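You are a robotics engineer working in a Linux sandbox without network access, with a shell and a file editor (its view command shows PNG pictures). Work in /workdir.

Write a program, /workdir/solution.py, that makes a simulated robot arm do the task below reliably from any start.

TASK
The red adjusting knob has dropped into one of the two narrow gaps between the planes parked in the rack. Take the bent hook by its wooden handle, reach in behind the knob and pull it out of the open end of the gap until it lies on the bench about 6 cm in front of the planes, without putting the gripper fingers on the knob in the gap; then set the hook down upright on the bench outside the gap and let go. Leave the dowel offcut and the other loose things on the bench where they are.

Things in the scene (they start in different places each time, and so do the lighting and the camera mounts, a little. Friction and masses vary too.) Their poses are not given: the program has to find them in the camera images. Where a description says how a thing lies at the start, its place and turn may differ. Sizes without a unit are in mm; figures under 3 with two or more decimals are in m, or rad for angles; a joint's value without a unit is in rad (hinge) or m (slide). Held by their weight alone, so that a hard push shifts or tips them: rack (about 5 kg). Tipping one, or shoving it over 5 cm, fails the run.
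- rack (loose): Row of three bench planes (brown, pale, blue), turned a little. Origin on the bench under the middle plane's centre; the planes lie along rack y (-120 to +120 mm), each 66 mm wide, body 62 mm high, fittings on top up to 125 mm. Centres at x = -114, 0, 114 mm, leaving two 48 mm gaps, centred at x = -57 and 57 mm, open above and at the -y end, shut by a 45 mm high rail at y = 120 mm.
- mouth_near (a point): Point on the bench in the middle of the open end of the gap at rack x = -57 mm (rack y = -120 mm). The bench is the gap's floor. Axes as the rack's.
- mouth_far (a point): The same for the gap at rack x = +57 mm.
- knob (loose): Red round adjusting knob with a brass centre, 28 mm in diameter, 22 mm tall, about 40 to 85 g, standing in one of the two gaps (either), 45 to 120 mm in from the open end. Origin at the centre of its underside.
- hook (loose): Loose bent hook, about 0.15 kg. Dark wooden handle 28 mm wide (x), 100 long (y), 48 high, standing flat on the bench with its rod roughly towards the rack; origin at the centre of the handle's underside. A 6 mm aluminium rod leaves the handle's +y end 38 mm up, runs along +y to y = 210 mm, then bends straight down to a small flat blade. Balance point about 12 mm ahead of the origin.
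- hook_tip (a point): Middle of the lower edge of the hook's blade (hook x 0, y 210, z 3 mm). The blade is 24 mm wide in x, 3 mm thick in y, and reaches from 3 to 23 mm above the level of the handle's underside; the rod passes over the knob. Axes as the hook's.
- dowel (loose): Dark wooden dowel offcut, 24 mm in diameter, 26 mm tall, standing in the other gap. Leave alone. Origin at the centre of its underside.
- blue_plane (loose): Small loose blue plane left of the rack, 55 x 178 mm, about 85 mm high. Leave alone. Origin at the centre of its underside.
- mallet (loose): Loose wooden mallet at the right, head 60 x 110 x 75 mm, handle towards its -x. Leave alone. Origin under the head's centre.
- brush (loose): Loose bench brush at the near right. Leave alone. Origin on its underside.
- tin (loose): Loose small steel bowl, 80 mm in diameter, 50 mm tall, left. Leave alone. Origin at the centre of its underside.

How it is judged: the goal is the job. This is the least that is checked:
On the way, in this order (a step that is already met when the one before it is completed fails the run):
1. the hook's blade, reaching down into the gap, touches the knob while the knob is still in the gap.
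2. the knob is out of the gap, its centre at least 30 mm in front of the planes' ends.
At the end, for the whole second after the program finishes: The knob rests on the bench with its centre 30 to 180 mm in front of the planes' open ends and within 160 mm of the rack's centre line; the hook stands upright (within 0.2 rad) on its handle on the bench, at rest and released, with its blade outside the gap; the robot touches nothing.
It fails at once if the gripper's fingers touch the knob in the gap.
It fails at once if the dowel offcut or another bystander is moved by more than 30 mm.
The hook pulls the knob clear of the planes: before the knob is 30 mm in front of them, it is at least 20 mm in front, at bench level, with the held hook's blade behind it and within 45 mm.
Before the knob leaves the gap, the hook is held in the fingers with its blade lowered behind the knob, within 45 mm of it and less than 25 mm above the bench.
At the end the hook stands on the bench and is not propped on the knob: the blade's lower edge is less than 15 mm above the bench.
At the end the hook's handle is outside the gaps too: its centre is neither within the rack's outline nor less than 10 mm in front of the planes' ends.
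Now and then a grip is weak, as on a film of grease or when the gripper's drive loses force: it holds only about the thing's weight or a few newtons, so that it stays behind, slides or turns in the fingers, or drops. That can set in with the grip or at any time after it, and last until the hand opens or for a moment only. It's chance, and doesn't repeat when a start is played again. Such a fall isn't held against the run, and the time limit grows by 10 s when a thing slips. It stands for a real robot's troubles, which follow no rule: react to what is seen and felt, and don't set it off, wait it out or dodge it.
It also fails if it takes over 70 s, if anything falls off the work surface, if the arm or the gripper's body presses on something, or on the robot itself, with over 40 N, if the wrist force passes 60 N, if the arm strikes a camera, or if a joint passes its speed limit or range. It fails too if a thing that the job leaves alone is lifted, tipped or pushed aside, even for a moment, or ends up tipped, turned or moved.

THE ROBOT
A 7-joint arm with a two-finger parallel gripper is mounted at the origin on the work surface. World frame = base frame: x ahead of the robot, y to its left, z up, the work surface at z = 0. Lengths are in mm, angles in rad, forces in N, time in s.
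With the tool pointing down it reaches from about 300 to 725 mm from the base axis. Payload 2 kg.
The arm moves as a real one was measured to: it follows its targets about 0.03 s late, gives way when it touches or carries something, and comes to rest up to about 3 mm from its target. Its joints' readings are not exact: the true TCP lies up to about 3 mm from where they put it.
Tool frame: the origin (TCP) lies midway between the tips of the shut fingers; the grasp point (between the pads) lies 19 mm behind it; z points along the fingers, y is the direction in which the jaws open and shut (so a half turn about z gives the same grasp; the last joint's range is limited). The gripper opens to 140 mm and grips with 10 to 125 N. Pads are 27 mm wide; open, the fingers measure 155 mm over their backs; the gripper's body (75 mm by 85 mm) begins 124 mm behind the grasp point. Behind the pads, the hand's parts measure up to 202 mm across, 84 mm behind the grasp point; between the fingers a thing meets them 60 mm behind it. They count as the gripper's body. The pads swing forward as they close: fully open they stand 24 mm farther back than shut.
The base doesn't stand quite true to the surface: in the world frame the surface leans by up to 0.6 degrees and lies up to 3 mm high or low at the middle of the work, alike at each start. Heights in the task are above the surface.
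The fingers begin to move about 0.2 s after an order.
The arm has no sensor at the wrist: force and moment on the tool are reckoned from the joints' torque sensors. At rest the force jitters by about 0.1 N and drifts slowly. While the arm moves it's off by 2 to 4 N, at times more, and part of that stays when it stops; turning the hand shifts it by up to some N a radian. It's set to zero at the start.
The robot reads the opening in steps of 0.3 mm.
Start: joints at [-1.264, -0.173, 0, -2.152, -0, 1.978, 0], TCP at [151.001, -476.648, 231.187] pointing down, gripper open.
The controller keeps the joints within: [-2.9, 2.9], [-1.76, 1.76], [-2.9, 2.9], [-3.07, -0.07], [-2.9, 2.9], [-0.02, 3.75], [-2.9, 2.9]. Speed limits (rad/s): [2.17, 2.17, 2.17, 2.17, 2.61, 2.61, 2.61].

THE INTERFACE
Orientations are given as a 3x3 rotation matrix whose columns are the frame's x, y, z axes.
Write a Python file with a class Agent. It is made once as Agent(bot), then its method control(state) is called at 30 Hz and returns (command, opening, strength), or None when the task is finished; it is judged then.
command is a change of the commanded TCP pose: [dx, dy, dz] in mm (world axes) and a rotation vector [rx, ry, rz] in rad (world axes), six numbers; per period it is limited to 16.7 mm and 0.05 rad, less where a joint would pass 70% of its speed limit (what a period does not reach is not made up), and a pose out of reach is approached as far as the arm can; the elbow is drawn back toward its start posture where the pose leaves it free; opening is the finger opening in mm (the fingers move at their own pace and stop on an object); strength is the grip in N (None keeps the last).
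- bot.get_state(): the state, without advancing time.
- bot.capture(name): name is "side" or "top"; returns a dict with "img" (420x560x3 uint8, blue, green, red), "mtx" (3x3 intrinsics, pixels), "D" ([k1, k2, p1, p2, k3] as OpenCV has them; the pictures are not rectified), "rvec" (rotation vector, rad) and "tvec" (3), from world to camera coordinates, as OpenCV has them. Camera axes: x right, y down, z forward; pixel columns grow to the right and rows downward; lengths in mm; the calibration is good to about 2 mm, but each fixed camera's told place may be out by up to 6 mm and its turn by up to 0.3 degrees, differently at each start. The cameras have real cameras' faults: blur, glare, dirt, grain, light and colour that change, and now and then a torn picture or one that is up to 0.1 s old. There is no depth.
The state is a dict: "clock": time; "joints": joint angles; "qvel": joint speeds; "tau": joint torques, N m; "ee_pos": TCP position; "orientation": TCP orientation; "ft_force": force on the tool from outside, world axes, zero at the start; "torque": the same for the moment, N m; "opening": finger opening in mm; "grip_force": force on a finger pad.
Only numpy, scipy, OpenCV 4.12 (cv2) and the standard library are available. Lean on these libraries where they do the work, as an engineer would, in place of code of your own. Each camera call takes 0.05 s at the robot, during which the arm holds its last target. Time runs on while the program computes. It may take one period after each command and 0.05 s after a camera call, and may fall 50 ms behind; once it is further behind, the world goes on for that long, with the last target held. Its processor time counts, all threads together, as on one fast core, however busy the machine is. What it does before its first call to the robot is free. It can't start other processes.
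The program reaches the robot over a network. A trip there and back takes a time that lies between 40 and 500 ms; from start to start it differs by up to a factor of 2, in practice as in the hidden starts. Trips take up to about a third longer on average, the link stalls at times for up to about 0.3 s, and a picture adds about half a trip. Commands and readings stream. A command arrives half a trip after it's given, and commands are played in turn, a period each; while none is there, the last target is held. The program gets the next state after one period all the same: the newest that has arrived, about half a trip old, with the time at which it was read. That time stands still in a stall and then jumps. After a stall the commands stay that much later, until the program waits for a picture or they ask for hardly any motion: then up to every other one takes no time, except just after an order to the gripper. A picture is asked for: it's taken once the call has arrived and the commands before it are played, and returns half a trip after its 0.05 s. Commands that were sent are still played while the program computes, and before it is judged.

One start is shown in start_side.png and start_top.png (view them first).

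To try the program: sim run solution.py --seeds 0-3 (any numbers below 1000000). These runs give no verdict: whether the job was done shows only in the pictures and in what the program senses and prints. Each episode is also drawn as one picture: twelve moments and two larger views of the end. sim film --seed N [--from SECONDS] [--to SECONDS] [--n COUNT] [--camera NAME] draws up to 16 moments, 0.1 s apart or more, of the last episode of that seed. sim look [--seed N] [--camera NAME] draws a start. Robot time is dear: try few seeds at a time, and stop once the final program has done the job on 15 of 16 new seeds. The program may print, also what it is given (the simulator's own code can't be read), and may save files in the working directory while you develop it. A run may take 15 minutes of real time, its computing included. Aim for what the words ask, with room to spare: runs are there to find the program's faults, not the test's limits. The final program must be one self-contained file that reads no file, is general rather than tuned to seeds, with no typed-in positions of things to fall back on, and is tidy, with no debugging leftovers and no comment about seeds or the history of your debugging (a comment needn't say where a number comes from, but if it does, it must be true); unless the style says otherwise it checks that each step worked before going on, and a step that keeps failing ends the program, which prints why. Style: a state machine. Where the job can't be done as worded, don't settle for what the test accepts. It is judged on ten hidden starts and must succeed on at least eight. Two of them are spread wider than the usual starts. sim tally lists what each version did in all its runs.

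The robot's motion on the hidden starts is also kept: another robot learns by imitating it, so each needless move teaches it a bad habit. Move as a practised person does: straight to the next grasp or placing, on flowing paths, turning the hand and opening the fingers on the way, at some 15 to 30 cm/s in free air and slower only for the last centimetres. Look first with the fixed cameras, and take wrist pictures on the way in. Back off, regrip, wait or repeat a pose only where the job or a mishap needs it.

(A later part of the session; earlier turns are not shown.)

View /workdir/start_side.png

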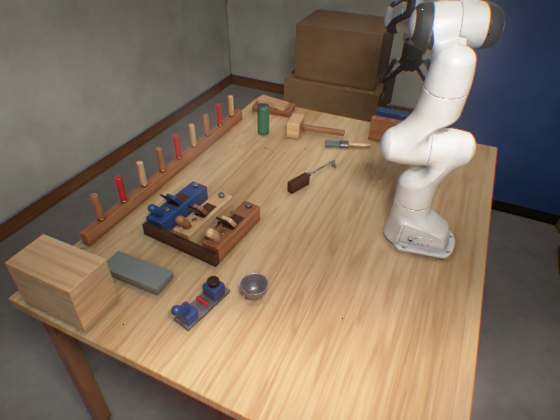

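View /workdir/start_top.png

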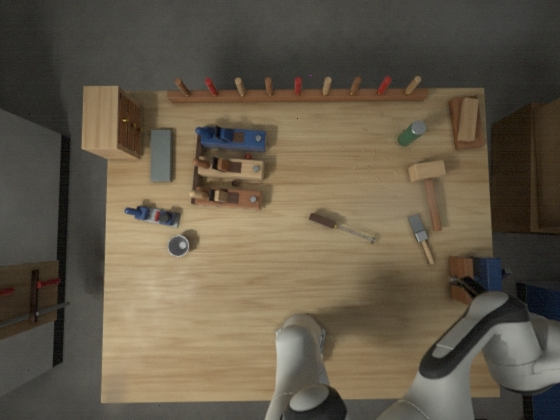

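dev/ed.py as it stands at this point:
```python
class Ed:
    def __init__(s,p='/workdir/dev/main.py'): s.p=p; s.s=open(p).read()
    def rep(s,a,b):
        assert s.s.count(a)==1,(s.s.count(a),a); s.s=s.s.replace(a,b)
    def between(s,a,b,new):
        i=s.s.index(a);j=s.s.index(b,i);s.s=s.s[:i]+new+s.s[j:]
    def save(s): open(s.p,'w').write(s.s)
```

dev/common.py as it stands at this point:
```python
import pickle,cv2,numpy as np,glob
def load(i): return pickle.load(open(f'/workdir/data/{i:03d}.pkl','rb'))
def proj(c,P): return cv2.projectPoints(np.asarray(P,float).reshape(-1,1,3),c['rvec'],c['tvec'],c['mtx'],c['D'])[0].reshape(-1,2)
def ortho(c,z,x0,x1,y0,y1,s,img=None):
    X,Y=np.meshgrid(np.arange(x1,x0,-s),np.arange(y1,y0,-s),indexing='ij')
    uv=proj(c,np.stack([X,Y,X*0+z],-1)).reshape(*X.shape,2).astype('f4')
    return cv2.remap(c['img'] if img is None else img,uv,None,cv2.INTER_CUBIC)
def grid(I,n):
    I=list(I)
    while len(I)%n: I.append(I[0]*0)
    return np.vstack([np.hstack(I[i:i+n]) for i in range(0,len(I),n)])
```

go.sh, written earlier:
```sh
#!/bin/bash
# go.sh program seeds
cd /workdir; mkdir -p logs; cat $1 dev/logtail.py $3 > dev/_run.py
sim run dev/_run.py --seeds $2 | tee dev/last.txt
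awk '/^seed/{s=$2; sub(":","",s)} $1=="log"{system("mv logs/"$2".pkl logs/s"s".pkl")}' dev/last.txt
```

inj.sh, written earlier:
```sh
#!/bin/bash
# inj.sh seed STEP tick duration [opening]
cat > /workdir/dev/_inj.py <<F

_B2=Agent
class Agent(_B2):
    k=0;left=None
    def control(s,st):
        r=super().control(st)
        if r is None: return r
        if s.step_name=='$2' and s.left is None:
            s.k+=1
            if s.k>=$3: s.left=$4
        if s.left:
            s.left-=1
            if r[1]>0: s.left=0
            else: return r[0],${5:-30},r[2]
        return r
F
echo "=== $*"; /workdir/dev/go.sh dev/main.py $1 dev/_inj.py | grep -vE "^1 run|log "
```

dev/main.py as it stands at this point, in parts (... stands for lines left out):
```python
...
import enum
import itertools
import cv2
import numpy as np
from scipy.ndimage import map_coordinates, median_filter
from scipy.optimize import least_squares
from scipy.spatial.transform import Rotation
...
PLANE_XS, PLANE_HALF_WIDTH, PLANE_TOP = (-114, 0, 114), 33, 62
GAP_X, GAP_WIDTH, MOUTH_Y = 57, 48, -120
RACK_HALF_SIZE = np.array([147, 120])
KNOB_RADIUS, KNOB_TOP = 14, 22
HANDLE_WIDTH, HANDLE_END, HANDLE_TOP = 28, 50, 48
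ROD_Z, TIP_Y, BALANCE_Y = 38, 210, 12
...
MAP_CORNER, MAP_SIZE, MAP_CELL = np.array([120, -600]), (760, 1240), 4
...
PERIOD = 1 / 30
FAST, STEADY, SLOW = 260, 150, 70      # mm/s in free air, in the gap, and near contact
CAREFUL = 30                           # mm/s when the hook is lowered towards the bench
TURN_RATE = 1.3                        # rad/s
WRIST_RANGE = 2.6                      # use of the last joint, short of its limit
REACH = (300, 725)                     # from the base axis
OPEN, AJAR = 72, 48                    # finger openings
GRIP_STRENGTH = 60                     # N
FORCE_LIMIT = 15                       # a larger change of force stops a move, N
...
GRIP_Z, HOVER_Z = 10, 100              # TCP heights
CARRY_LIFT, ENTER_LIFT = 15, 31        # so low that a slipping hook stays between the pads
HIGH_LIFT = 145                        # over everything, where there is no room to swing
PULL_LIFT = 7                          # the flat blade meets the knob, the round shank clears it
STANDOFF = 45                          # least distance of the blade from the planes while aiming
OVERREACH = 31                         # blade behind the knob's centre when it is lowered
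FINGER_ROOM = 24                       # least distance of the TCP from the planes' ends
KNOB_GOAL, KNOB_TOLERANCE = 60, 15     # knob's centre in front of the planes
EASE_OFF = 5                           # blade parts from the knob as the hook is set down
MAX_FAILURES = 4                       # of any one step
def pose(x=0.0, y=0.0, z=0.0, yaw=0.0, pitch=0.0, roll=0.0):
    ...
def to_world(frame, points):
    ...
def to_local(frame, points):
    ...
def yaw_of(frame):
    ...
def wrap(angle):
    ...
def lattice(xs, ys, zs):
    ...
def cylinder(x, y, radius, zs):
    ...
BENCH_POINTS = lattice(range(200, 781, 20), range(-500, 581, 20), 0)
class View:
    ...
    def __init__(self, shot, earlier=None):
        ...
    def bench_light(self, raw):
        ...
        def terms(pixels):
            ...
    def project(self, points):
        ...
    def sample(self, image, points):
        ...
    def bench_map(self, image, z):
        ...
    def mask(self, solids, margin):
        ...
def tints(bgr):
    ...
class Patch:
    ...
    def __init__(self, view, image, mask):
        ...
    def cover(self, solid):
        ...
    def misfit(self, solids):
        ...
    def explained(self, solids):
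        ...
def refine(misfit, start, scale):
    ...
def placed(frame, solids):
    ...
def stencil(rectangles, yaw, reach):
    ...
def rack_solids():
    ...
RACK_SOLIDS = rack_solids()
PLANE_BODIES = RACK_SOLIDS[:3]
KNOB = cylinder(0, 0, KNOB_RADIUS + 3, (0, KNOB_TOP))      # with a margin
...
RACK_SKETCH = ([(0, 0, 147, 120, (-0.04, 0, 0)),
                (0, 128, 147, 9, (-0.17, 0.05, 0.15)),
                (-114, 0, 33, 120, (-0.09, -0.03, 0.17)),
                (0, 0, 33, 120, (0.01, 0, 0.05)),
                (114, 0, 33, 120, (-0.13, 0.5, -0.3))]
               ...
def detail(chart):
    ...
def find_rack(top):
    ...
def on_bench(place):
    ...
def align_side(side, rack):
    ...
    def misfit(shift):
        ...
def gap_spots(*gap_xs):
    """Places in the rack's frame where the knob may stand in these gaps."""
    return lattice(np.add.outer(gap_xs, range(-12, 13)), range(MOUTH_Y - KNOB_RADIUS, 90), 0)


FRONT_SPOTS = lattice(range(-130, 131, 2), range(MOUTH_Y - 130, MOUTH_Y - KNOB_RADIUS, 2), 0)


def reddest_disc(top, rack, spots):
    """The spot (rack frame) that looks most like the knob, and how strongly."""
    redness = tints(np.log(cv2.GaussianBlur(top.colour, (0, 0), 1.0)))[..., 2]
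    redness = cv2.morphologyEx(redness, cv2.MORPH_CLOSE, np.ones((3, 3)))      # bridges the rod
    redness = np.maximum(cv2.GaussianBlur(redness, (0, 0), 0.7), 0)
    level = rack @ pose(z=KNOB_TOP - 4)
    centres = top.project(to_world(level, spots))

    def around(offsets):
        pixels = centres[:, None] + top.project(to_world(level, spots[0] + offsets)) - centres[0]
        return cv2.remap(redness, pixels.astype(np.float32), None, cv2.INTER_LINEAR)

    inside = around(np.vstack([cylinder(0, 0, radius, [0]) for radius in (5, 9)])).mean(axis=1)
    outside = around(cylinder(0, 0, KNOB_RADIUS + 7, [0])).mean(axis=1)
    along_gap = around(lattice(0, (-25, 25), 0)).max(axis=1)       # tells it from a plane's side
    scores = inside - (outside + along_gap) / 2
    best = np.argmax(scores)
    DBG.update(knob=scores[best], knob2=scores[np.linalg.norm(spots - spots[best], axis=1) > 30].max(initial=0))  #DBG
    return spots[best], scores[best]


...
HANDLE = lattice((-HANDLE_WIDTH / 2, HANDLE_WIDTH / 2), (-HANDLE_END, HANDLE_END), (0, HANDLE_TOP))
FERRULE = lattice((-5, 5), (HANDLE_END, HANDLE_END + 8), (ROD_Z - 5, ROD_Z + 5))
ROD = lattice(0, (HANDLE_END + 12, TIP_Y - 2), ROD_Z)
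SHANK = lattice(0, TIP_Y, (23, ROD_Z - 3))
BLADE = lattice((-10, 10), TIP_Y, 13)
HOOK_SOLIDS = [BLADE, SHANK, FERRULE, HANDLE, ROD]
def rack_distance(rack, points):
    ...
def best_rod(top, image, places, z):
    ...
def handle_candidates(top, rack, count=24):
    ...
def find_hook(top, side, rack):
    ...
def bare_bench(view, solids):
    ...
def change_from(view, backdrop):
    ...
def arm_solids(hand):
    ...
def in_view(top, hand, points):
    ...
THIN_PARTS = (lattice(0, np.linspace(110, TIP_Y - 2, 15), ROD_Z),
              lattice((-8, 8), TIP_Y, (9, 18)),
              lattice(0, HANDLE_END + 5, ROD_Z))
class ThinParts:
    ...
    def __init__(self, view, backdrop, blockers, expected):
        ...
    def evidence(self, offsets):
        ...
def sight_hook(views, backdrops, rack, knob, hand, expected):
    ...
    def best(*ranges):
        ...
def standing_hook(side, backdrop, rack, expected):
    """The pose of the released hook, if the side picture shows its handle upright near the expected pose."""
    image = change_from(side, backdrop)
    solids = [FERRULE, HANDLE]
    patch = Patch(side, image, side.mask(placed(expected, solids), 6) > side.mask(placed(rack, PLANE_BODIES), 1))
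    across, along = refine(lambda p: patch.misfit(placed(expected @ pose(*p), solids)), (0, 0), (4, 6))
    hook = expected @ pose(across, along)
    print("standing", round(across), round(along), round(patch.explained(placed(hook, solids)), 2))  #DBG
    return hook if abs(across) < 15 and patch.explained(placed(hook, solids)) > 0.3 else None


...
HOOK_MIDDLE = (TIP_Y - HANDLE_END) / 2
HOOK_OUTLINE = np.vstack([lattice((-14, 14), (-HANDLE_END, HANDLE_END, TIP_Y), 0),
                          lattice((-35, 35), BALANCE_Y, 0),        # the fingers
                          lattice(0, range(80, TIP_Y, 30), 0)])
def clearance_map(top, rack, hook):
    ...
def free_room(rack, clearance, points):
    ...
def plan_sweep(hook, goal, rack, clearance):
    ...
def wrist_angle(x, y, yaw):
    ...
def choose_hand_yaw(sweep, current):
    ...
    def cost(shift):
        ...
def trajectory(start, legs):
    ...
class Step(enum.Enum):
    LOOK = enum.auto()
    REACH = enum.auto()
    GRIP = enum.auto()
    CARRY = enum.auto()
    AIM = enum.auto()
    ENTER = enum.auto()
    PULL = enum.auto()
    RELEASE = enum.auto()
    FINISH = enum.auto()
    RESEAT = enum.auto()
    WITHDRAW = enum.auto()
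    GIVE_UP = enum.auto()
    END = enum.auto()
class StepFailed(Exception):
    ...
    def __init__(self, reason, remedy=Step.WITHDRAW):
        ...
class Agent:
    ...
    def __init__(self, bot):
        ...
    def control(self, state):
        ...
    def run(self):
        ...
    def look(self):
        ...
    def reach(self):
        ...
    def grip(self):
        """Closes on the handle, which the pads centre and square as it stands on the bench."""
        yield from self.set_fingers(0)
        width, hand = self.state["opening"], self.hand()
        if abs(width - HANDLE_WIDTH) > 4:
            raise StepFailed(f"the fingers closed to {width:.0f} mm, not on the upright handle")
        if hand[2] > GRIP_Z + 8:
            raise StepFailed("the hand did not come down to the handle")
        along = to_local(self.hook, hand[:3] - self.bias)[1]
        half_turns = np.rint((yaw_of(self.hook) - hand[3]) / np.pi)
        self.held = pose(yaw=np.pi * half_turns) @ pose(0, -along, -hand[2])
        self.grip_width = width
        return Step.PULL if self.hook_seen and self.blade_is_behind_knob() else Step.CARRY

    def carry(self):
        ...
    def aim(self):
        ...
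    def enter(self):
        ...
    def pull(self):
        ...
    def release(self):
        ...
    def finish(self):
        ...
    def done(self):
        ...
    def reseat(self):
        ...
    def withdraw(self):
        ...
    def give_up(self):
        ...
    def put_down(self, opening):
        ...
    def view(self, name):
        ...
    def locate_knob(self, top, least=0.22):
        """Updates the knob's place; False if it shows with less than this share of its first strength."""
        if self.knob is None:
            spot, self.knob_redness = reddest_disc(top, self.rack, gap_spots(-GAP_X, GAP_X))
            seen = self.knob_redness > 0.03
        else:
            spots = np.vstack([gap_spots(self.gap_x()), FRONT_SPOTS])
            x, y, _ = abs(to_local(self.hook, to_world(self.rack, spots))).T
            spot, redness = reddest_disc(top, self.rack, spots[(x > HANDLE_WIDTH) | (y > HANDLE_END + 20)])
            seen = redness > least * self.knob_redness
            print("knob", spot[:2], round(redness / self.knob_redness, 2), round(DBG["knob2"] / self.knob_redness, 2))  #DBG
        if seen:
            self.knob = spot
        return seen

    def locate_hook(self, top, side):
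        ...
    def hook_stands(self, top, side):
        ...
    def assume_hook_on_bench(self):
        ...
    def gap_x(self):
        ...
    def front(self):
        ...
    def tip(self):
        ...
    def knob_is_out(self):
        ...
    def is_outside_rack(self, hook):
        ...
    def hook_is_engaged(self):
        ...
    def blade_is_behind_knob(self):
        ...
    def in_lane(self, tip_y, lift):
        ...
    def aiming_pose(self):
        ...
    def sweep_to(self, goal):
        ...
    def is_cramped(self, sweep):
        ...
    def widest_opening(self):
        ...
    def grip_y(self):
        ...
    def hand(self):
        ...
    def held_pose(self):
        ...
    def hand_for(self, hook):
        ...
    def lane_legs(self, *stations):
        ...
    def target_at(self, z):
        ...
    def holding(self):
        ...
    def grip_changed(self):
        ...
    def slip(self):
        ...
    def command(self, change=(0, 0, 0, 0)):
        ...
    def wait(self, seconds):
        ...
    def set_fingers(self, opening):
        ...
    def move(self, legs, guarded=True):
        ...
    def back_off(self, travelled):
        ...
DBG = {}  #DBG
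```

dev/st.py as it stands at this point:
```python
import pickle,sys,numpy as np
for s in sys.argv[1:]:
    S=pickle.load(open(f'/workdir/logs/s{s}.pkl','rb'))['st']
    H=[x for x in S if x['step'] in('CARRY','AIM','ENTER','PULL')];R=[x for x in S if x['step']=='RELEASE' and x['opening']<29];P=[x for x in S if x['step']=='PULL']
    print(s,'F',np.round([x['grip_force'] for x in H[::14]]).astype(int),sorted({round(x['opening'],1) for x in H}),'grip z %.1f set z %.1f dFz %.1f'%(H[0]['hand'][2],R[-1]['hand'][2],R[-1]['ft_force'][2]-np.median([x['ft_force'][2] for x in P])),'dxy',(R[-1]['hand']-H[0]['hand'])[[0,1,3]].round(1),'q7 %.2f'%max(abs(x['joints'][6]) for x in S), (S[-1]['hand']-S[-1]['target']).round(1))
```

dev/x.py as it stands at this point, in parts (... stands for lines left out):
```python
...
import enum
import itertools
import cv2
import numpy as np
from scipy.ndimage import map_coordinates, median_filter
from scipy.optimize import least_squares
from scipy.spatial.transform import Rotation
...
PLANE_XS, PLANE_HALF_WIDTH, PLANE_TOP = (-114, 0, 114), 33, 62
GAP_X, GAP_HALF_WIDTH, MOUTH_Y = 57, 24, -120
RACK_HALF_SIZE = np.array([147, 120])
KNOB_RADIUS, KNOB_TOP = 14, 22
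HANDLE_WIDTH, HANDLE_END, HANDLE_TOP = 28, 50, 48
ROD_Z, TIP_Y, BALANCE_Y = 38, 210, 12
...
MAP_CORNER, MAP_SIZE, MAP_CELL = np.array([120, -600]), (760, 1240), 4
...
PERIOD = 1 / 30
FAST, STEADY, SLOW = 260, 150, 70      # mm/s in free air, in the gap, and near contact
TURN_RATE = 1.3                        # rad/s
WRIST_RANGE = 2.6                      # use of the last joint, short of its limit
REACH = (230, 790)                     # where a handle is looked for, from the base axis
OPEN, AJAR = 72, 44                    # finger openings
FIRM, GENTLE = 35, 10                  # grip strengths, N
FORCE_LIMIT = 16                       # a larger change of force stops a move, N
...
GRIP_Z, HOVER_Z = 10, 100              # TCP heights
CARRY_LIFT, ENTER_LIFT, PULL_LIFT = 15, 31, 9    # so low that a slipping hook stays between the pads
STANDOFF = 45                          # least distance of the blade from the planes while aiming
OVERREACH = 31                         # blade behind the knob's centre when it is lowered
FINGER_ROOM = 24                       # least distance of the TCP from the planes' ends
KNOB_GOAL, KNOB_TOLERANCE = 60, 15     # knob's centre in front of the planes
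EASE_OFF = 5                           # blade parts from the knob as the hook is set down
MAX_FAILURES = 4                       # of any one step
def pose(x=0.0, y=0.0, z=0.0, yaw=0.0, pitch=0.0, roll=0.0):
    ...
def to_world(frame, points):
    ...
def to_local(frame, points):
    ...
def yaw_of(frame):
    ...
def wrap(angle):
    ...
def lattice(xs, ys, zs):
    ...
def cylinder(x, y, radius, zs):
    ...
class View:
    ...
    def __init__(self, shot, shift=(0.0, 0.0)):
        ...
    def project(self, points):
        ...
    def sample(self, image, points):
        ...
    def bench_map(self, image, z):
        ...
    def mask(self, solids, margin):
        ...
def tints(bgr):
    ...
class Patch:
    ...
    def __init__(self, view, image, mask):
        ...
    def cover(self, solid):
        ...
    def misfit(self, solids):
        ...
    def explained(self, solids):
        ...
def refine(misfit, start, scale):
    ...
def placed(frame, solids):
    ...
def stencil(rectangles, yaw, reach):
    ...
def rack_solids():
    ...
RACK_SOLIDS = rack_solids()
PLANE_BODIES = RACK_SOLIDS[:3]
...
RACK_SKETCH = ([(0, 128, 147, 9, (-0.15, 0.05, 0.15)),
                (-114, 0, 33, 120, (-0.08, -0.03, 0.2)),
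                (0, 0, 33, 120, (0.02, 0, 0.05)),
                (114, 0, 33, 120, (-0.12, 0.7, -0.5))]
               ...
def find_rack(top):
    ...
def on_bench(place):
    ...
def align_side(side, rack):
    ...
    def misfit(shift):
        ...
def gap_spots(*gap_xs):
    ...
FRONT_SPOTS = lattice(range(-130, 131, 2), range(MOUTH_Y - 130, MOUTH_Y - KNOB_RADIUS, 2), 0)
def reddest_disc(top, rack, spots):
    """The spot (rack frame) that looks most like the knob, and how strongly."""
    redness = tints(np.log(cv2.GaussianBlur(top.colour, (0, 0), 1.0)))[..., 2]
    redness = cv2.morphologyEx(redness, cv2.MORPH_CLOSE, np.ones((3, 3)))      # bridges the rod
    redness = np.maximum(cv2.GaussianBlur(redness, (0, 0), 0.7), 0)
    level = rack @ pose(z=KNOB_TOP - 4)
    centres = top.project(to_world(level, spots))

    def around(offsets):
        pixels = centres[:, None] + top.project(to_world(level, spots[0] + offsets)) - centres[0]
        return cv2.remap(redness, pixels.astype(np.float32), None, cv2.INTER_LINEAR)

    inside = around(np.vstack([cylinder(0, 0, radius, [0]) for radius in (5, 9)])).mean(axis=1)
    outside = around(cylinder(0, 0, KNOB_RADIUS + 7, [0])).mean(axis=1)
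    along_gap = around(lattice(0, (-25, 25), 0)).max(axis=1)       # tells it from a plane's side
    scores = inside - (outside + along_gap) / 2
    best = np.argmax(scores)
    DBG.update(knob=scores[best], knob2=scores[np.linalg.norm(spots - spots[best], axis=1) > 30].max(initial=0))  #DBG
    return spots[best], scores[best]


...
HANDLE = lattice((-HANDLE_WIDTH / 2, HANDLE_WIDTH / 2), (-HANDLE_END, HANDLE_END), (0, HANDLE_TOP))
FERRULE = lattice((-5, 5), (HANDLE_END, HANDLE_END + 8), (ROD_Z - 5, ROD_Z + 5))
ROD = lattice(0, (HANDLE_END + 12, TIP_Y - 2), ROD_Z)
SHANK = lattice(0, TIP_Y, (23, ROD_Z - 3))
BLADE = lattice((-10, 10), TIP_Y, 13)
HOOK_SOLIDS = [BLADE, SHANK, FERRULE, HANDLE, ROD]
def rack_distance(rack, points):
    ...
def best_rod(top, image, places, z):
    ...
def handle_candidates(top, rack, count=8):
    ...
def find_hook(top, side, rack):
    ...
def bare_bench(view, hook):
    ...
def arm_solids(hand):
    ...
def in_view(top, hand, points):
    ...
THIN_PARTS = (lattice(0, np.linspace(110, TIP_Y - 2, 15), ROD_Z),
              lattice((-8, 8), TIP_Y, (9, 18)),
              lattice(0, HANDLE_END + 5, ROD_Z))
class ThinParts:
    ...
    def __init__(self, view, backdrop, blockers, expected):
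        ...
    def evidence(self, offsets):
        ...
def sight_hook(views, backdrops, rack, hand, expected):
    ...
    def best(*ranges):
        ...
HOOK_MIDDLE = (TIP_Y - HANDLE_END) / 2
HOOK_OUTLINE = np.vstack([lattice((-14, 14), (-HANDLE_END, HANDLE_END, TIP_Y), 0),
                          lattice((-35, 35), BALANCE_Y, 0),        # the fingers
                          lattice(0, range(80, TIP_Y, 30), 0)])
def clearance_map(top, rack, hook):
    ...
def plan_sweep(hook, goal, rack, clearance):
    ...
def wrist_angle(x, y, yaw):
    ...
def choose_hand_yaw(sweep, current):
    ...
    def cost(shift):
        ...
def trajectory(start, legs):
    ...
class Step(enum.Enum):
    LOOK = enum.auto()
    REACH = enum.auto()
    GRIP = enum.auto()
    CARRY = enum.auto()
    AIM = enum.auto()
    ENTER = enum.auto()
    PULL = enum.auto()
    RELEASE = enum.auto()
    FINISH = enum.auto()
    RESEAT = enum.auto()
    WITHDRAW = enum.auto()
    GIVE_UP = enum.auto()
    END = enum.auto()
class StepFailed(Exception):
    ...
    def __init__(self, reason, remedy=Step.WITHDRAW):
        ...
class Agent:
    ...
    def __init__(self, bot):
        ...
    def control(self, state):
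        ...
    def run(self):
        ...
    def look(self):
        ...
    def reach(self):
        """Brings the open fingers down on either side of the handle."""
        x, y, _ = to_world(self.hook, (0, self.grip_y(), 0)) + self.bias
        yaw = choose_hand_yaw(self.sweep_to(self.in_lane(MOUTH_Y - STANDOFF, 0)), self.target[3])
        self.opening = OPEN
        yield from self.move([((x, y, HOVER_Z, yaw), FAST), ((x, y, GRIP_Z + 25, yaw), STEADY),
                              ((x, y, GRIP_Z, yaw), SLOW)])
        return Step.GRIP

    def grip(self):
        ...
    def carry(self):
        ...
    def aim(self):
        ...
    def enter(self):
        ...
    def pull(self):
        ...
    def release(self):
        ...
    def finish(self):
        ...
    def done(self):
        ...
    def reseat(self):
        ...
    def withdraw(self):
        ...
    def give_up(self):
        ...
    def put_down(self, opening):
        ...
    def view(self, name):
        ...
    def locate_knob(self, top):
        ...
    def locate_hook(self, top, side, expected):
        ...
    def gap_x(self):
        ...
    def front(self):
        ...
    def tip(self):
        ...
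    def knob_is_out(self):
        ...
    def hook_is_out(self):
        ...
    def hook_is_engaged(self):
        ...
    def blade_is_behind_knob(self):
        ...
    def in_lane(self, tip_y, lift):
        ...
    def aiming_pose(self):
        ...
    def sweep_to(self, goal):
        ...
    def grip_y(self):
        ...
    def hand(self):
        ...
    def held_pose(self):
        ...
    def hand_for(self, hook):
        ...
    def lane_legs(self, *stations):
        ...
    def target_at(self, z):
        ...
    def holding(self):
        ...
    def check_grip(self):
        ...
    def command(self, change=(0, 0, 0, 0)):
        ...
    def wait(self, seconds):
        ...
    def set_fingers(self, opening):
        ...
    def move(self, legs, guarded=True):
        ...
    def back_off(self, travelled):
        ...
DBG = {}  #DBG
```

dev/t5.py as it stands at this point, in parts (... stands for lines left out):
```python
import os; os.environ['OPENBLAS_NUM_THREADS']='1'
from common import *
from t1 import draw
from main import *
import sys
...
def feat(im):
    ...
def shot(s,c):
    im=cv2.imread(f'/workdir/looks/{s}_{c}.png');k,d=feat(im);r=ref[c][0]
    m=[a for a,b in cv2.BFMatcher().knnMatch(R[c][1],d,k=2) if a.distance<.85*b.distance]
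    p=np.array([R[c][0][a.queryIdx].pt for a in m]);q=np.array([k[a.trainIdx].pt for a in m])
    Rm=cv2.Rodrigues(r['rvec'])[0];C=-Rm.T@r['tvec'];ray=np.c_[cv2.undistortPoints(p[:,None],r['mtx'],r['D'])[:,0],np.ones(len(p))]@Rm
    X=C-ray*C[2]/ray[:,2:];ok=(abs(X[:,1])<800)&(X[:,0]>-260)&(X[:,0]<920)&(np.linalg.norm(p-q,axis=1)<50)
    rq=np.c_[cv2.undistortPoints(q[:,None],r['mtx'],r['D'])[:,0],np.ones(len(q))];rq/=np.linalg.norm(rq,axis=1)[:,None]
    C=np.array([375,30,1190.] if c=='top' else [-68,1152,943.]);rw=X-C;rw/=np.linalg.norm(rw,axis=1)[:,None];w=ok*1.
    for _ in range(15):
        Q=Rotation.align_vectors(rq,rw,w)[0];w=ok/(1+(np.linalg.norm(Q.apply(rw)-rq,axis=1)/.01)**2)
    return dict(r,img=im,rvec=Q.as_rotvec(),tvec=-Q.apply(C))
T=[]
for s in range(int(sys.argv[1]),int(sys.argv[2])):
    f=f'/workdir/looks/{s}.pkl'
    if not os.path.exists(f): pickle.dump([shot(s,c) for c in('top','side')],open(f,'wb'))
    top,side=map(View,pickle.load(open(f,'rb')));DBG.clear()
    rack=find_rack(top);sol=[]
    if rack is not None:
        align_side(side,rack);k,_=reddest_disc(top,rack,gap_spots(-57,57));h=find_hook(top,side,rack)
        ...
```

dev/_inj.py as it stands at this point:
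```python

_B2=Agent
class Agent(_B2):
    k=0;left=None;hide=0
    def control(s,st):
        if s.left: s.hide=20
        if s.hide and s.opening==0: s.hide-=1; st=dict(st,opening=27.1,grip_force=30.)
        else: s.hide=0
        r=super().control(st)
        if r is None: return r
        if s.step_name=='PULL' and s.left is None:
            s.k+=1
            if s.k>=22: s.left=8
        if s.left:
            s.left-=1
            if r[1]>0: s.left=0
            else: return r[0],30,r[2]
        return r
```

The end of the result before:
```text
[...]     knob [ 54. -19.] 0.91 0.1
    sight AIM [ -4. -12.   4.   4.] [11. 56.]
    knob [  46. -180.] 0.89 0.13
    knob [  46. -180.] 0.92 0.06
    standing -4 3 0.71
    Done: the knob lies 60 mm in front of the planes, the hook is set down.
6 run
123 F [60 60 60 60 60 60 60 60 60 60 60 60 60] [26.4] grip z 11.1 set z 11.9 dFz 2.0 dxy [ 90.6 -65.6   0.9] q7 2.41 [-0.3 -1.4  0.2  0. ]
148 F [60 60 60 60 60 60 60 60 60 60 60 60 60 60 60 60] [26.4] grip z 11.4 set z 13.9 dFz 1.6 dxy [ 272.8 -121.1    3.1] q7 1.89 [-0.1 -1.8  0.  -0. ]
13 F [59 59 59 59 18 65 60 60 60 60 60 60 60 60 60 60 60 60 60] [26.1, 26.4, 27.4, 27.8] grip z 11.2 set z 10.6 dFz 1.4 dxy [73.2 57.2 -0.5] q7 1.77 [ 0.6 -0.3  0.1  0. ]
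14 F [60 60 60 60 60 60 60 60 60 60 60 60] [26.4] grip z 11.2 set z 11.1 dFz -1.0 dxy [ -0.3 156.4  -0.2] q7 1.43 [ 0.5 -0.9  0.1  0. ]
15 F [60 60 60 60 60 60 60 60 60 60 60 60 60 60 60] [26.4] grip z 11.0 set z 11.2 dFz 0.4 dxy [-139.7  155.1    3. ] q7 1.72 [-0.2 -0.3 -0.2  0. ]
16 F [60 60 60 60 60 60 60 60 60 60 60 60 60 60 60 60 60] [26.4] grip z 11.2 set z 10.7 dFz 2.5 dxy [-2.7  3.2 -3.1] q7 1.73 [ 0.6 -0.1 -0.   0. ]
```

```bash
cd /workdir/dev; python3 - <<'E'
from ed import Ed
e=Ed()
e.rep('''def reddest_disc(top, rack, spots):
    """The spot (rack frame) that looks most like the knob, and how strongly."""''','''def reddest_disc(top, rack, spots, bridge=3):
    """The spot (rack frame) that looks most like the knob, and how strongly.

    Lines less than bridge pixels wide, such as the rod lying over the knob, are ignored.
    """''')
e.rep("np.ones((3, 3)))      # bridges the rod","np.ones((bridge, bridge)))")
e.between("            spots = np.vstack([gap_spots(self","            seen = redness > least",'''            x, y, _ = abs(to_local(self.hook, to_world(self.rack, FRONT_SPOTS))).T
            off_handle = FRONT_SPOTS[(x > HANDLE_WIDTH) | (y > HANDLE_END + 20)]
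            spot, redness = max(reddest_disc(top, self.rack, gap_spots(self.gap_x())),
                                reddest_disc(top, self.rack, off_handle, bridge=5), key=lambda find: find[1])
''')
e.rep("    return hook if abs(across) < 15 and patch","    near = abs(across) < 18 and abs(along) < 35\n    return hook if near and patch")
e.rep("abs(width - HANDLE_WIDTH) > 4","abs(width - HANDLE_WIDTH) > 5")
e.save()
E
cat > t8.py <<'E'
from common import *
from main import *
for s in (1,6,11,13,14,15,103,106,114,116,123,138,148,150):
    L=pickle.load(open(f'/workdir/logs/s{s}.pkl','rb'));P=L['pics']
    top=View(P[0][2]);rack=find_rack(top);r0=reddest_disc(top,rack,gap_spots(-57,57))[1]
    print(s,[(*k[:2].tolist(),round(float(r/r0),2)) for k,r in [reddest_disc(View(P[j][2],top),rack,FRONT_SPOTS,b) for j,b in((-1,3),(-1,5),(-1,7),(3,5),(3,7))]])
E
python3 t8.py; cd ..; grep -v '#DBG' dev/main.py | python3 -c "import sys;print(sys.stdin.read().rstrip())" > solution.py; python3 -m pyflakes solution.py; awk 'length>120' solution.py; sed -n '1,50p' solution.py; sed -n '/^class Step(/,$p' solution.py
```

```text
1 [(68.0, -178.0, 0.35), (68.0, -178.0, 0.36), (68.0, -178.0, 0.36), (2.0, -240.0, 0.02), (2.0, -240.0, 0.02)]
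6 [(-46.0, -180.0, 0.77), (-46.0, -180.0, 0.76), (-46.0, -182.0, 0.75), (-102.0, -172.0, 0.04), (114.0, -216.0, 0.04)]
11 [(-68.0, -180.0, 1.15), (-68.0, -180.0, 1.14), (-68.0, -180.0, 1.13), (32.0, -200.0, 0.04), (32.0, -200.0, 0.04)]
13 [(66.0, -182.0, 0.3), (62.0, -182.0, 0.36), (62.0, -182.0, 0.35), (92.0, -214.0, 0.09), (96.0, -212.0, 0.06)]
14 [(-46.0, -180.0, 0.85), (-46.0, -180.0, 0.83), (-46.0, -180.0, 0.82), (-82.0, -198.0, 0.03), (-130.0, -192.0, 0.02)]
15 [(-64.0, -182.0, 0.67), (-64.0, -182.0, 0.64), (-64.0, -182.0, 0.63), (-86.0, -196.0, 0.04), (-88.0, -198.0, 0.04)]
103 [(-42.0, -182.0, 0.35), (-42.0, -182.0, 0.36), (-42.0, -182.0, 0.36), (98.0, -138.0, 0.11), (98.0, -138.0, 0.11)]
106 [(-52.0, -182.0, 0.59), (-52.0, -182.0, 0.57), (-52.0, -182.0, 0.57), (84.0, -146.0, 0.05), (84.0, -146.0, 0.05)]
114 [(-44.0, -182.0, 0.67), (-46.0, -182.0, 0.66), (-46.0, -182.0, 0.65), (8.0, -136.0, 0.06), (112.0, -152.0, 0.04)]
116 [(62.0, -178.0, 0.99), (62.0, -178.0, 0.96), (62.0, -178.0, 0.93), (94.0, -174.0, 0.06), (94.0, -174.0, 0.06)]
123 [(64.0, -182.0, 0.31), (64.0, -182.0, 0.31), (64.0, -182.0, 0.3), (8.0, -136.0, 0.03), (112.0, -178.0, 0.03)]
138 [(46.0, -182.0, 1.15), (46.0, -182.0, 1.15), (46.0, -182.0, 1.15), (56.0, -204.0, 0.09), (56.0, -204.0, 0.09)]
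148 [(60.0, -184.0, 0.63), (60.0, -184.0, 0.65), (60.0, -184.0, 0.64), (86.0, -150.0, 0.08), (86.0, -150.0, 0.08)]
150 [(-52.0, -178.0, 0.55), (-52.0, -178.0, 0.56), (-52.0, -178.0, 0.56), (112.0, -226.0, 0.03), (112.0, -226.0, 0.03)]
"""Pull the red knob out of the plane rack with the bent hook.

The job runs LOOK -> REACH -> GRIP -> CARRY -> AIM -> ENTER -> PULL -> RELEASE -> FINISH.
A hook that has slipped in the fingers is taken afresh in RESEAT; after any other mishap,
WITHDRAW puts it down and clears the cameras' view for a new LOOK.

Lengths are in mm, angles in rad. A pose is a 4x4 matrix in the world frame. The hand always
points down; its place is (x, y, z, yaw), with the jaws closing along its own x.
"""
import enum
import itertools

import cv2
import numpy as np
from scipy.ndimage import map_coordinates, median_filter
from scipy.optimize import least_squares
from scipy.spatial.transform import Rotation

cv2.setNumThreads(1)

# The things, each in its own frame.
PLANE_XS, PLANE_HALF_WIDTH, PLANE_TOP = (-114, 0, 114), 33, 62
GAP_X, GAP_WIDTH, MOUTH_Y = 57, 48, -120
RACK_HALF_SIZE = np.array([147, 120])
KNOB_RADIUS, KNOB_TOP = 14, 22
HANDLE_WIDTH, HANDLE_END, HANDLE_TOP = 28, 50, 48
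ROD_Z, TIP_Y, BALANCE_Y = 38, 210, 12

# The part of the bench that is searched, and the cell size of its map.
MAP_CORNER, MAP_SIZE, MAP_CELL = np.array([120, -600]), (760, 1240), 4

# The robot.
PERIOD = 1 / 30
FAST, STEADY, SLOW = 260, 150, 70      # mm/s in free air, in the gap, and near contact
CAREFUL = 30                           # mm/s when the hook is lowered towards the bench
TURN_RATE = 1.3                        # rad/s
WRIST_RANGE = 2.6                      # use of the last joint, short of its limit
REACH = (300, 725)                     # from the base axis
OPEN, AJAR = 72, 48                    # finger openings
GRIP_STRENGTH = 60                     # N
FORCE_LIMIT = 15                       # a larger change of force stops a move, N

# The job.
GRIP_Z, HOVER_Z = 10, 100              # TCP heights
CARRY_LIFT, ENTER_LIFT = 15, 31        # so low that a slipping hook stays between the pads
HIGH_LIFT = 145                        # over everything, where there is no room to swing
PULL_LIFT = 7                          # the flat blade meets the knob, the round shank clears it
STANDOFF = 45                          # least distance of the blade from the planes while aiming
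OVERREACH = 31                         # blade behind the knob's centre when it is lowered
FINGER_ROOM = 24                       # least distance of the TCP from the planes' ends
class Step(enum.Enum):
    LOOK = enum.auto()
    REACH = enum.auto()
    GRIP = enum.auto()
    CARRY = enum.auto()
    AIM = enum.auto()
    ENTER = enum.auto()
    PULL = enum.auto()
    RELEASE = enum.auto()
    FINISH = enum.auto()
    RESEAT = enum.auto()
    WITHDRAW = enum.auto()
    GIVE_UP = enum.auto()
    END = enum.auto()


class StepFailed(Exception):
    """A step's check has failed; carries the step that puts it right."""

    def __init__(self, reason, remedy=Step.WITHDRAW):
        super().__init__(reason)
        self.remedy = remedy


class Agent:
    """Each step is a generator that yields one command per period and returns the next step."""

    def __init__(self, bot):
        self.bot = bot
        self.state = bot.get_state()
        self.home = self.target = self.hand()      # target: the commanded hand place
        self.opening = self.state["opening"]       # as ordered
        self.grip_width = None                     # as measured on the handle, while it is held
        self.calm_force = self.state["ft_force"]   # the reading when nothing pushes on the hand
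        self.rack = self.hook = None               # poses as the top camera sees them
        self.hook_seen = False                     # whether it has been seen where it is now
        self.knob = None                           # in the rack's frame
        self.knob_redness = None                   # how strongly it showed at first
        self.clear_views = {}                      # by camera, taken with the arm out of the way
        self.backdrops = self.clearance = None
        self.held = None                           # the hook's pose in the hand
        self.bias = np.zeros(3)                    # from the top camera's positions to the arm's
        self.commands = self.run()

    def control(self, state):
        self.state = state
        return next(self.commands, None)

    def run(self):
        handlers = {Step.LOOK: self.look, Step.REACH: self.reach, Step.GRIP: self.grip,
                    Step.CARRY: self.carry, Step.AIM: self.aim, Step.ENTER: self.enter,
                    Step.PULL: self.pull, Step.RELEASE: self.release, Step.FINISH: self.finish,
                    Step.RESEAT: self.reseat, Step.WITHDRAW: self.withdraw, Step.GIVE_UP: self.give_up}
        failures = dict.fromkeys(Step, 0)
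        step = Step.LOOK
        while step is not Step.END:
            try:
                step = yield from handlers[step]()
            except StepFailed as failure:
                failures[step] += 1
                hopeless = failures[step] >= MAX_FAILURES or failure.remedy is Step.GIVE_UP
                print(f"{self.state['clock']:.1f} s, {step.name}: {failure}" + ("; giving up" if hopeless else ""))
                step = Step.GIVE_UP if hopeless else failure.remedy

    # ------------------------------------------------------------ the steps of the job

    def look(self):
        """Finds rack, hook and knob, with the arm out of the way."""
        top, side = View(self.bot.capture("top")), View(self.bot.capture("side"))
        yield self.command()
        rack = find_rack(top)
        if rack is None:
            raise StepFailed("the rack is not to be seen", Step.LOOK)
        align_side(side, rack)
        hook = find_hook(top, side, rack)
        if hook is None:
            raise StepFailed("no upright hook is to be seen", Step.LOOK)
        self.rack, self.hook, self.hook_seen = rack, hook, True
        self.calm_force = self.state["ft_force"]
        if not self.locate_knob(top):
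            raise StepFailed("the knob is not to be seen", Step.LOOK)
        if self.knob_is_out() and self.is_outside_rack(hook):
            return self.done()
        self.clear_views = {"top": top, "side": side}
        movable = placed(hook, HOOK_SOLIDS) + placed(rack, [KNOB + self.knob])
        self.backdrops = [bare_bench(view, movable) for view in (top, side)]
        self.clearance = clearance_map(top, rack, hook)
        return Step.REACH

    def reach(self):
        """Brings the open fingers down on either side of the handle."""
        x, y, _ = to_world(self.hook, (0, self.grip_y(), 0)) + self.bias
        yaw = choose_hand_yaw(self.sweep_to(self.in_lane(MOUTH_Y - STANDOFF, 0)), self.target[3])
        self.opening = self.widest_opening()
        yield from self.move([((x, y, HOVER_Z, yaw), FAST), ((x, y, GRIP_Z + 25, yaw), STEADY),
                              ((x, y, GRIP_Z, yaw), SLOW)])
        return Step.GRIP

    def grip(self):
        """Closes on the handle, which the pads centre and square as it stands on the bench."""
        yield from self.set_fingers(0)
        width, hand = self.state["opening"], self.hand()
        if abs(width - HANDLE_WIDTH) > 5:
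            raise StepFailed(f"the fingers closed to {width:.0f} mm, not on the upright handle")
        if hand[2] > GRIP_Z + 8:
            raise StepFailed("the hand did not come down to the handle")
        along = to_local(self.hook, hand[:3] - self.bias)[1]
        half_turns = np.rint((yaw_of(self.hook) - hand[3]) / np.pi)
        self.held = pose(yaw=np.pi * half_turns) @ pose(0, -along, -hand[2])
        self.grip_width = width
        return Step.PULL if self.hook_seen and self.blade_is_behind_knob() else Step.CARRY

    def carry(self):
        """Swings the hook, just clear of the bench, into line with the gap."""
        sweep = self.sweep_to(self.aiming_pose())
        if self.is_cramped(sweep):
            first, last = HIGH_LIFT, HIGH_LIFT
        elif self.hook_is_engaged() or self.front() < MOUTH_Y:
            first, last = ENTER_LIFT, ENTER_LIFT
        else:
            first, last = CARRY_LIFT, ENTER_LIFT
        lifts = np.interp(np.linspace(0, 1, len(sweep)), (0.7, 1), (first, last))
        places = np.array([self.hand_for(pose(x, y, lift, yaw)) for (x, y, yaw), lift in zip(sweep, lifts)])
        places[:, 3] = np.unwrap(places[:, 3])
        speed = STEADY if self.hook_is_engaged() else FAST
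        yield from self.move([(self.target + (0, 0, min(first, ENTER_LIFT), 0), SLOW),
                              (self.target + (0, 0, first, 0), FAST),
                              *((place, speed) for place in places[1:]),
                              (places[-1] - (0, 0, last - ENTER_LIFT, 0), STEADY)])
        yield from self.wait(0.1)
        return Step.AIM

    def aim(self):
        """Sights the blade in the same pictures as the gap, so that the cameras' errors cancel."""
        side, top = self.view("side"), self.view("top")
        yield self.command()
        if self.grip_changed():
            raise self.slip()
        self.calm_force = self.state["ft_force"]
        self.hook = self.held_pose()
        self.locate_knob(top, least=0.5)
        offset = self.locate_hook(top, side)
        if offset is None:
            raise StepFailed("the held hook is not to be seen", Step.RESEAT)
        across, along, up = offset
        self.bias = self.bias - across * self.hook[:3, 0]
        self.held = self.held @ pose(y=along)
        if not -7 <= up <= 15:      # a glint on its upper edge makes the blade look higher
            raise StepFailed(f"the hook has slipped: its blade is {up:+.0f} mm off in height", Step.RESEAT)
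        deepest = self.hand_for(self.in_lane(self.knob[1] + OVERREACH, 0))[:3] - self.bias
        if rack_distance(self.rack, deepest) < FINGER_ROOM:
            raise StepFailed("the hook is held too short to reach the knob", Step.RESEAT)
        return Step.ENTER

    def enter(self):
        """Reaches in over the knob and lowers the blade behind it."""
        behind = self.knob[1] + OVERREACH
        yield from self.move(self.lane_legs((self.front() - 20, ENTER_LIFT, STEADY),
                                            (behind - 5, ENTER_LIFT, STEADY), (behind, PULL_LIFT, CAREFUL)))
        return Step.PULL

    def pull(self):
        """Draws the knob out to its place and sets the hook down there, just clear of it."""
        touch = self.knob[1] + KNOB_RADIUS
        end = MOUTH_Y - KNOB_GOAL + KNOB_RADIUS
        yield from self.move(self.lane_legs((max(touch - 5, end + 15), PULL_LIFT, SLOW),
                                            (end + 15, PULL_LIFT, STEADY), (end, PULL_LIFT, SLOW),
                                            (end + EASE_OFF, 0, CAREFUL)))
        return Step.RELEASE

    def release(self):
        """Opens the fingers and, before the hand leaves the handle, sees whether the knob has come."""
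        yield from self.set_fingers(OPEN)
        if self.state["opening"] < AJAR:
            raise StepFailed("the fingers did not open", Step.RELEASE)
        self.assume_hook_on_bench()
        top = self.view("top")
        if self.locate_knob(top, least=0.5) and not self.knob_is_out():
            remedy = Step.RESEAT if self.hook_stands(top, self.view("side")) else Step.WITHDRAW
            raise StepFailed("the knob has not come all the way", remedy)
        return Step.FINISH

    def finish(self):
        """Lifts the hand off, back far enough to uncover the knob, and checks the result."""
        rim = to_world(self.hook, cylinder(0, TIP_Y - KNOB_RADIUS - EASE_OFF, KNOB_RADIUS + 4, [KNOB_TOP]))
        clear = self.target_at(HANDLE_TOP + 10)
        for back in range(0, 161, 10):
            place = self.target_at(HOVER_Z) - back * self.hook[:, 1]
            if in_view(self.clear_views["top"], place, rim):
                break
        yield from self.move([(clear, STEADY), (place, FAST)])
        side, top = self.view("side"), self.view("top")
        yield self.command()
        if not (self.locate_knob(top) and self.knob_is_out()):
            raise StepFailed("the knob is not seen in its place")
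        hook = standing_hook(side, self.backdrops[1], self.rack, self.hook)
        if hook is None or not self.is_outside_rack(hook):
            raise StepFailed("the hook is not seen standing outside the gap")
        return self.done()

    def done(self):
        print(f"Done: the knob lies {MOUTH_Y - self.knob[1]:.0f} mm in front of the planes, the hook is set down.")
        return Step.END

    # ------------------------------------------------------------ the steps after a mishap

    def reseat(self):
        """Stands the hook on the bench and slides the fingers back to their place on its handle."""
        yield from self.put_down(AJAR)
        slide = self.grip_y() - to_local(self.hook, self.target[:3] - self.bias)[1]
        yield from self.move([(self.target_at(GRIP_Z) + slide * self.hook[:, 1], SLOW)])
        return Step.GRIP

    def withdraw(self):
        """Leaves the hook on the bench and takes the arm out of the cameras' view."""
        yield from self.put_down(AJAR)
        away = np.r_[self.home[:3], wrist_angle(*self.home[:2], 0) - wrist_angle(*self.target[[0, 1, 3]])]
        yield from self.move([(self.target_at(max(self.target[2], HOVER_Z + 40)), FAST), (away, FAST)],
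                             guarded=False)
        return Step.LOOK

    def give_up(self):
        yield from self.put_down(OPEN)
        yield from self.move([(self.target_at(max(self.target[2], HOVER_Z)), STEADY)], guarded=False)
        return Step.END

    def put_down(self, opening):
        """Lowers a held hook until it is felt to meet the bench, then opens at least this far."""
        if self.grip_width is not None and self.holding():
            for _ in range(round(3 / PERIOD)):
                if self.target[2] <= GRIP_Z or self.state["ft_force"][2] - self.calm_force[2] > 6:
                    break
                lead = self.state["ee_pos"][2] - self.target[2]     # bounds the force, however late it is read
                yield self.command((0, 0, -CAREFUL * PERIOD * np.clip((8 - lead) / 3, 0, 1), 0))
        if self.opening == 0:
            yield from self.set_fingers(max(opening, self.state["opening"] + 15))

    # ------------------------------------------------------------ what is where

    def view(self, name):
        return View(self.bot.capture(name), self.clear_views[name])

    def locate_knob(self, top, least=0.22):
        """Updates the knob's place; False if it shows with less than this share of its first strength."""
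        if self.knob is None:
            spot, self.knob_redness = reddest_disc(top, self.rack, gap_spots(-GAP_X, GAP_X))
            seen = self.knob_redness > 0.03
        else:
            x, y, _ = abs(to_local(self.hook, to_world(self.rack, FRONT_SPOTS))).T
            off_handle = FRONT_SPOTS[(x > HANDLE_WIDTH) | (y > HANDLE_END + 20)]
            spot, redness = max(reddest_disc(top, self.rack, gap_spots(self.gap_x())),
                                reddest_disc(top, self.rack, off_handle, bridge=5), key=lambda find: find[1])
            seen = redness > least * self.knob_redness
        if seen:
            self.knob = spot
        return seen

    def locate_hook(self, top, side):
        """Corrects the pose of the hook under the hand; returns its tip's offset, or None."""
        offset = sight_hook((top, side), self.backdrops, self.rack, self.knob, self.hand(), self.hook)
        if offset is not None:
            self.hook = self.hook @ pose(*offset[:2])
        return offset

    def hook_stands(self, top, side):
        """Whether the hook is seen upright on the bench, in line with the fingers."""
        offset = self.locate_hook(top, side)
        self.hook_seen = offset is not None and max(abs(offset[0]), abs(offset[2])) < 14
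        return self.hook_seen

    def assume_hook_on_bench(self):
        self.hook, self.hook_seen = self.held_pose(), False
        self.hook[2, 3] = 0

    def gap_x(self):
        return np.copysign(GAP_X, self.knob[0])

    def front(self):
        """The rack y of the foremost of the planes and the knob."""
        return min(MOUTH_Y, self.knob[1] - KNOB_RADIUS)

    def tip(self):
        """The blade's place in the rack's frame."""
        return to_local(self.rack, to_world(self.hook, (0, TIP_Y, 0)))

    def knob_is_out(self):
        return MOUTH_Y - self.knob[1] >= KNOB_GOAL - KNOB_TOLERANCE

    def is_outside_rack(self, hook):
        return rack_distance(self.rack, to_world(hook, HOOK_OUTLINE)).min() > 5

    def hook_is_engaged(self):
        """Whether the hook reaches into the gap or over the knob, where it can't be swung."""
        x, y, _ = self.tip()
        return (y > self.front() - 10 and abs(x - self.gap_x()) < GAP_WIDTH
                and abs(wrap(yaw_of(self.hook) - yaw_of(self.rack))) < 0.4)

    def blade_is_behind_knob(self):
        across, beyond, _ = self.tip() - self.knob
        return self.hook_is_engaged() and beyond > 8 and abs(across) < KNOB_RADIUS

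    def in_lane(self, tip_y, lift):
        """The hook's pose in line with the gap and the knob, with its blade at this rack y."""
        leeway = 3 if self.knob[1] + OVERREACH > MOUTH_Y - 5 else np.inf
        x = self.gap_x() + np.clip(self.knob[0] - self.gap_x(), -leeway, leeway)
        return self.rack @ pose(x, tip_y - TIP_Y, lift)

    def aiming_pose(self):
        """The pose nearest the gap in which the top camera sees the rod's end past the forearm."""
        for standoff in range(STANDOFF, 161, 10):
            hook = self.in_lane(self.front() - standoff, ENTER_LIFT)
            rod_end = to_world(hook, lattice((-10, 10), TIP_Y - 40, ROD_Z))
            if in_view(self.clear_views["top"], self.hand_for(hook), rod_end):
                break
        return hook

    def sweep_to(self, goal):
        if self.hook_is_engaged():
            turn = wrap(yaw_of(goal) - yaw_of(self.hook))
            return np.array([(*self.hook[:2, 3], yaw_of(self.hook)), (*goal[:2, 3], yaw_of(self.hook) + turn)])
        return plan_sweep(self.hook, goal, self.rack, self.clearance)

    def is_cramped(self, sweep):
        """Whether a sweep comes close to something, and closer than it is at its ends."""
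        room = [free_room(self.rack, self.clearance, to_world(on_bench(place), HOOK_OUTLINE)) for place in sweep]
        return min(room) < min(18, room[0] - 3, room[-1] - 3)

    def widest_opening(self):
        """The opening with which the fingers fit beside the handle."""
        for opening in range(OPEN, AJAR, -4):
            backs = lattice((-opening / 2 - 18, opening / 2 + 18), (-14, 14), 0) + (0, self.grip_y(), 0)
            if free_room(self.rack, self.clearance, to_world(self.hook, backs)) > 6:
                return opening
        return AJAR

    def grip_y(self):
        """Where to hold the handle: at the balance point, or further back for a knob deep in the gap."""
        depth = self.knob[1] + OVERREACH - MOUTH_Y
        return np.clip(TIP_Y - depth - FINGER_ROOM - 20, 15 - HANDLE_END, BALANCE_Y)

    # ------------------------------------------------------------ the arm and the fingers

    def hand(self):
        """The measured hand place; its yaw counts whole turns as the last joint does."""
        x, y, z = self.state["ee_pos"]
        yaw = yaw_of(self.state["orientation"]) + np.pi / 2
        rough = wrist_angle(x, y, 0) - self.state["joints"][6]
        return np.array([x, y, z, rough + wrap(yaw - rough)])

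    def held_pose(self):
        return pose(*-self.bias) @ pose(*self.hand()) @ self.held

    def hand_for(self, hook):
        """The hand place that puts the held hook at a pose."""
        hand = hook @ np.linalg.inv(self.held)
        return np.r_[hand[:3, 3] + self.bias, self.target[3] + wrap(yaw_of(hand) - self.target[3])]

    def lane_legs(self, *stations):
        return [(self.hand_for(self.in_lane(tip_y, lift)), speed) for tip_y, lift, speed in stations]

    def target_at(self, z):
        return np.r_[self.target[:2], z, self.target[3]]

    def holding(self):
        return abs(self.state["opening"] - HANDLE_WIDTH) < 7

    def grip_changed(self):
        """Whether the fingers have given way or lost their force since they closed on the handle."""
        return self.grip_width is not None and (abs(self.state["opening"] - self.grip_width) > 1.2
                                                or self.state["grip_force"] < GRIP_STRENGTH / 3)

    def slip(self):
        self.assume_hook_on_bench()
        return StepFailed("the grip on the handle has given way", Step.RESEAT if self.holding() else Step.WITHDRAW)

    def command(self, change=(0, 0, 0, 0)):
        self.target = self.target + change
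        return [*change[:3], 0, 0, change[3]], self.opening, GRIP_STRENGTH

    def wait(self, seconds):
        for _ in range(round(seconds / PERIOD)):
            yield self.command()

    def set_fingers(self, opening):
        """Orders an opening and waits until the fingers are well on their way open, or have shut."""
        self.opening, self.grip_width = opening, None
        readings = {}
        for _ in range(round(2.5 / PERIOD)):
            width = readings[self.state["clock"]] = self.state["opening"]
            still = len(readings) > 2 and np.ptp(list(readings.values())[-3:]) < 0.5
            if width > opening - 8 if opening else still and (width < 3 or self.state["grip_force"] > 0.5):
                return
            yield self.command()

    def move(self, legs, guarded=True):
        """Follows the legs. Guarded, it stops and fails on a slip, or backs off and fails on a push."""
        places = trajectory(self.target, legs)
        for count, change in enumerate(np.diff(places, axis=0), 2):
            yield self.command(change)
            if guarded and np.linalg.norm(self.state["ft_force"] - self.calm_force) > FORCE_LIMIT:
                yield from self.back_off(places[:count])
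                raise StepFailed("something is in the way")
            if guarded and self.grip_changed():
                for share in (0.75, 0.5, 0.25):
                    yield self.command(share * change)
                yield from self.wait(0.4)
                raise self.slip()

    def back_off(self, travelled):
        """Returns along the travelled path to a little before the place where the hand is held up."""
        distances = np.linalg.norm(travelled[:, :3] - self.state["ee_pos"], axis=1)
        before = np.flatnonzero(distances[:np.argmin(distances)] > 12)
        yield from self.move([(place, FAST) for place in travelled[before.max(initial=0):][::-1]], guarded=False)
```

```bash
cd /workdir/dev; python3 - <<'E'
from ed import Ed
e=Ed()
e.between("def reddest_disc","    redness = tints(np.log(cv2.G",'''def reddest_disc(top, rack, spots):
    """The spot (rack frame) that looks most like the knob, and how strongly."""
''')
e.rep("np.ones((bridge, bridge)))","np.ones((3, 3)))      # bridges the rod")
e.between("            off_handle = FRONT","            seen = redness > least",'''            off_handle = FRONT_SPOTS[(x > HANDLE_WIDTH) | (y > HANDLE_END + 20)]
            spot, redness = reddest_disc(top, self.rack, off_handle)
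            if self.tip()[1] < MOUTH_Y:
                redness *= 2                # the rod may be hiding half of it
            spot, redness = max((spot, redness), reddest_disc(top, self.rack, gap_spots(self.gap_x())),
                                key=lambda find: find[1])
''')
e.rep("least=0.22","least=0.25")
e.rep(" or failure.remedy is Step.GIVE_UP","")
e.between("        if not -7 <= up","        deepest =",'''        if abs(along) > 28 or not -7 <= up <= 15:      # a glint on its upper edge makes the blade look higher
            raise StepFailed(f"the blade has slipped {along:+.0f} mm along and {up:+.0f} mm up", Step.RESEAT)
''')
e.rep("        leeway = 3 if self.knob[1] + OVERREACH > MOUTH_Y - 5 else np.inf\n",'''        if self.knob[1] + OVERREACH < MOUTH_Y - 5:
            leeway = np.inf                 # the blade stays out of the gap
        else:
            leeway = 3 if self.knob[1] > MOUTH_Y else 7
''')
e.rep("        yield from self.put_down(AJAR)\n        slide","        yield from self.put_down(self.widest_opening())\n        slide")
e.rep("round(3 / PERIOD)","round(8 / PERIOD)")
e.rep('''        yield from self.set_fingers(OPEN)
        if self.state''','''        self.opening = OPEN
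        yield self.command()
        top = self.view("top")
        yield from self.set_fingers(OPEN)
        if self.state''')
e.rep('''        self.assume_hook_on_bench()
        top = self.view("top")
''','''        self.assume_hook_on_bench()
''')
e.rep('''            if width > opening - 8 if opening else still and (width < 3 or self.state["grip_force"] > 0.5):
''','''            shut = still and (width < 3 or self.state["grip_force"] > 0.5)
            if (width > opening - 8) if opening else shut:
''')
e.rep("        self.backdrops = self.clearance = None\n","        self.backdrops = None                      # top and side, without the hook and the knob\n        self.clearance = None                      # map of the room between the loose things\n")
e.rep("    def give_up(self):\n",'    def give_up(self):\n        """Leaves the hook on the bench and lifts the hand off it."""\n')
e.save()
E
cd ..; sed -i 's/opening=27.1,grip_force=30./opening=26.4,grip_force=60./' dev/inj.sh
f() { grep -vE "drawn|log |printed|look \[|  knob \["; }
dev/inj.sh 17 ENTER 6 3 29 | f; dev/inj.sh 18 PULL 30 3 29 | f; sed 's/if self.is_cramped(sweep):/if True:/' dev/main.py > dev/x.py; dev/go.sh dev/x.py 19 | f
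cat > dev/t9.py <<'E'
from common import *
from main import *
st=load(0)['st'];out=[]
for s in range(100,160):
    P=dict(zip(('top','side'),pickle.load(open(f'/workdir/looks/{s}.pkl','rb'))))
    class B:
        get_state=lambda _:st
        capture=lambda _,n:P[n]
    a=Agent(B());list(a.look());a.held=pose(0,-12,-10)
    out.append((s,bool(a.is_cramped(a.sweep_to(a.aiming_pose()))),a.widest_opening(),bool(a.hook_is_engaged())))
print([o for o in out if o[1:]!=(False,72,False)])
E
OPENBLAS_NUM_THREADS=1 python3 dev/t9.py | tail -1
```

```text
=== 17 ENTER 6 3 29
seed 17: ran (21.43 s, 0.48 s of it while the program computed)
  peaks (forces smoothed over 0.04 s; joint_speed as a share of its limit): {'wrist_N': 16.19, 'joint_speed': 0.46}
    sight AIM [-6.5 -3.   3.   6. ] [67. 30.]
    8.7 s, ENTER: the grip on the handle has given way
    sight AIM [0. 0. 4. 4.] [52. 28.]
    standing 0 5 0.52
    Done: the knob lies 62 mm in front of the planes, the hook is set down.
=== 18 PULL 30 3 29
seed 18: ran (22.47 s, 0.89 s of it while the program computed)
  peaks (forces smoothed over 0.04 s; joint_speed as a share of its limit): {'wrist_N': 18.91, 'joint_speed': 0.46}
    6.5 s, CARRY: the grip on the handle has given way
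    sight AIM [1. 2. 3. 0.] [41. 46.]
    16.5 s, PULL: something is in the way
    Done: the knob lies 52 mm in front of the planes, the hook is set down.
seed 19: ran (17.62 s, 0.76 s of it while the program computed)
  peaks (forces smoothed over 0.04 s; joint_speed as a share of its limit): {'wrist_N': 6.84, 'joint_speed': 0.59}
    sight AIM [ 3.5 12.   5.   4. ] [57. 85.]
    standing -3 5 0.75
    Done: the knob lies 62 mm in front of the planes, the hook is set down.
1 run
[(103, True, 72, False)]
```

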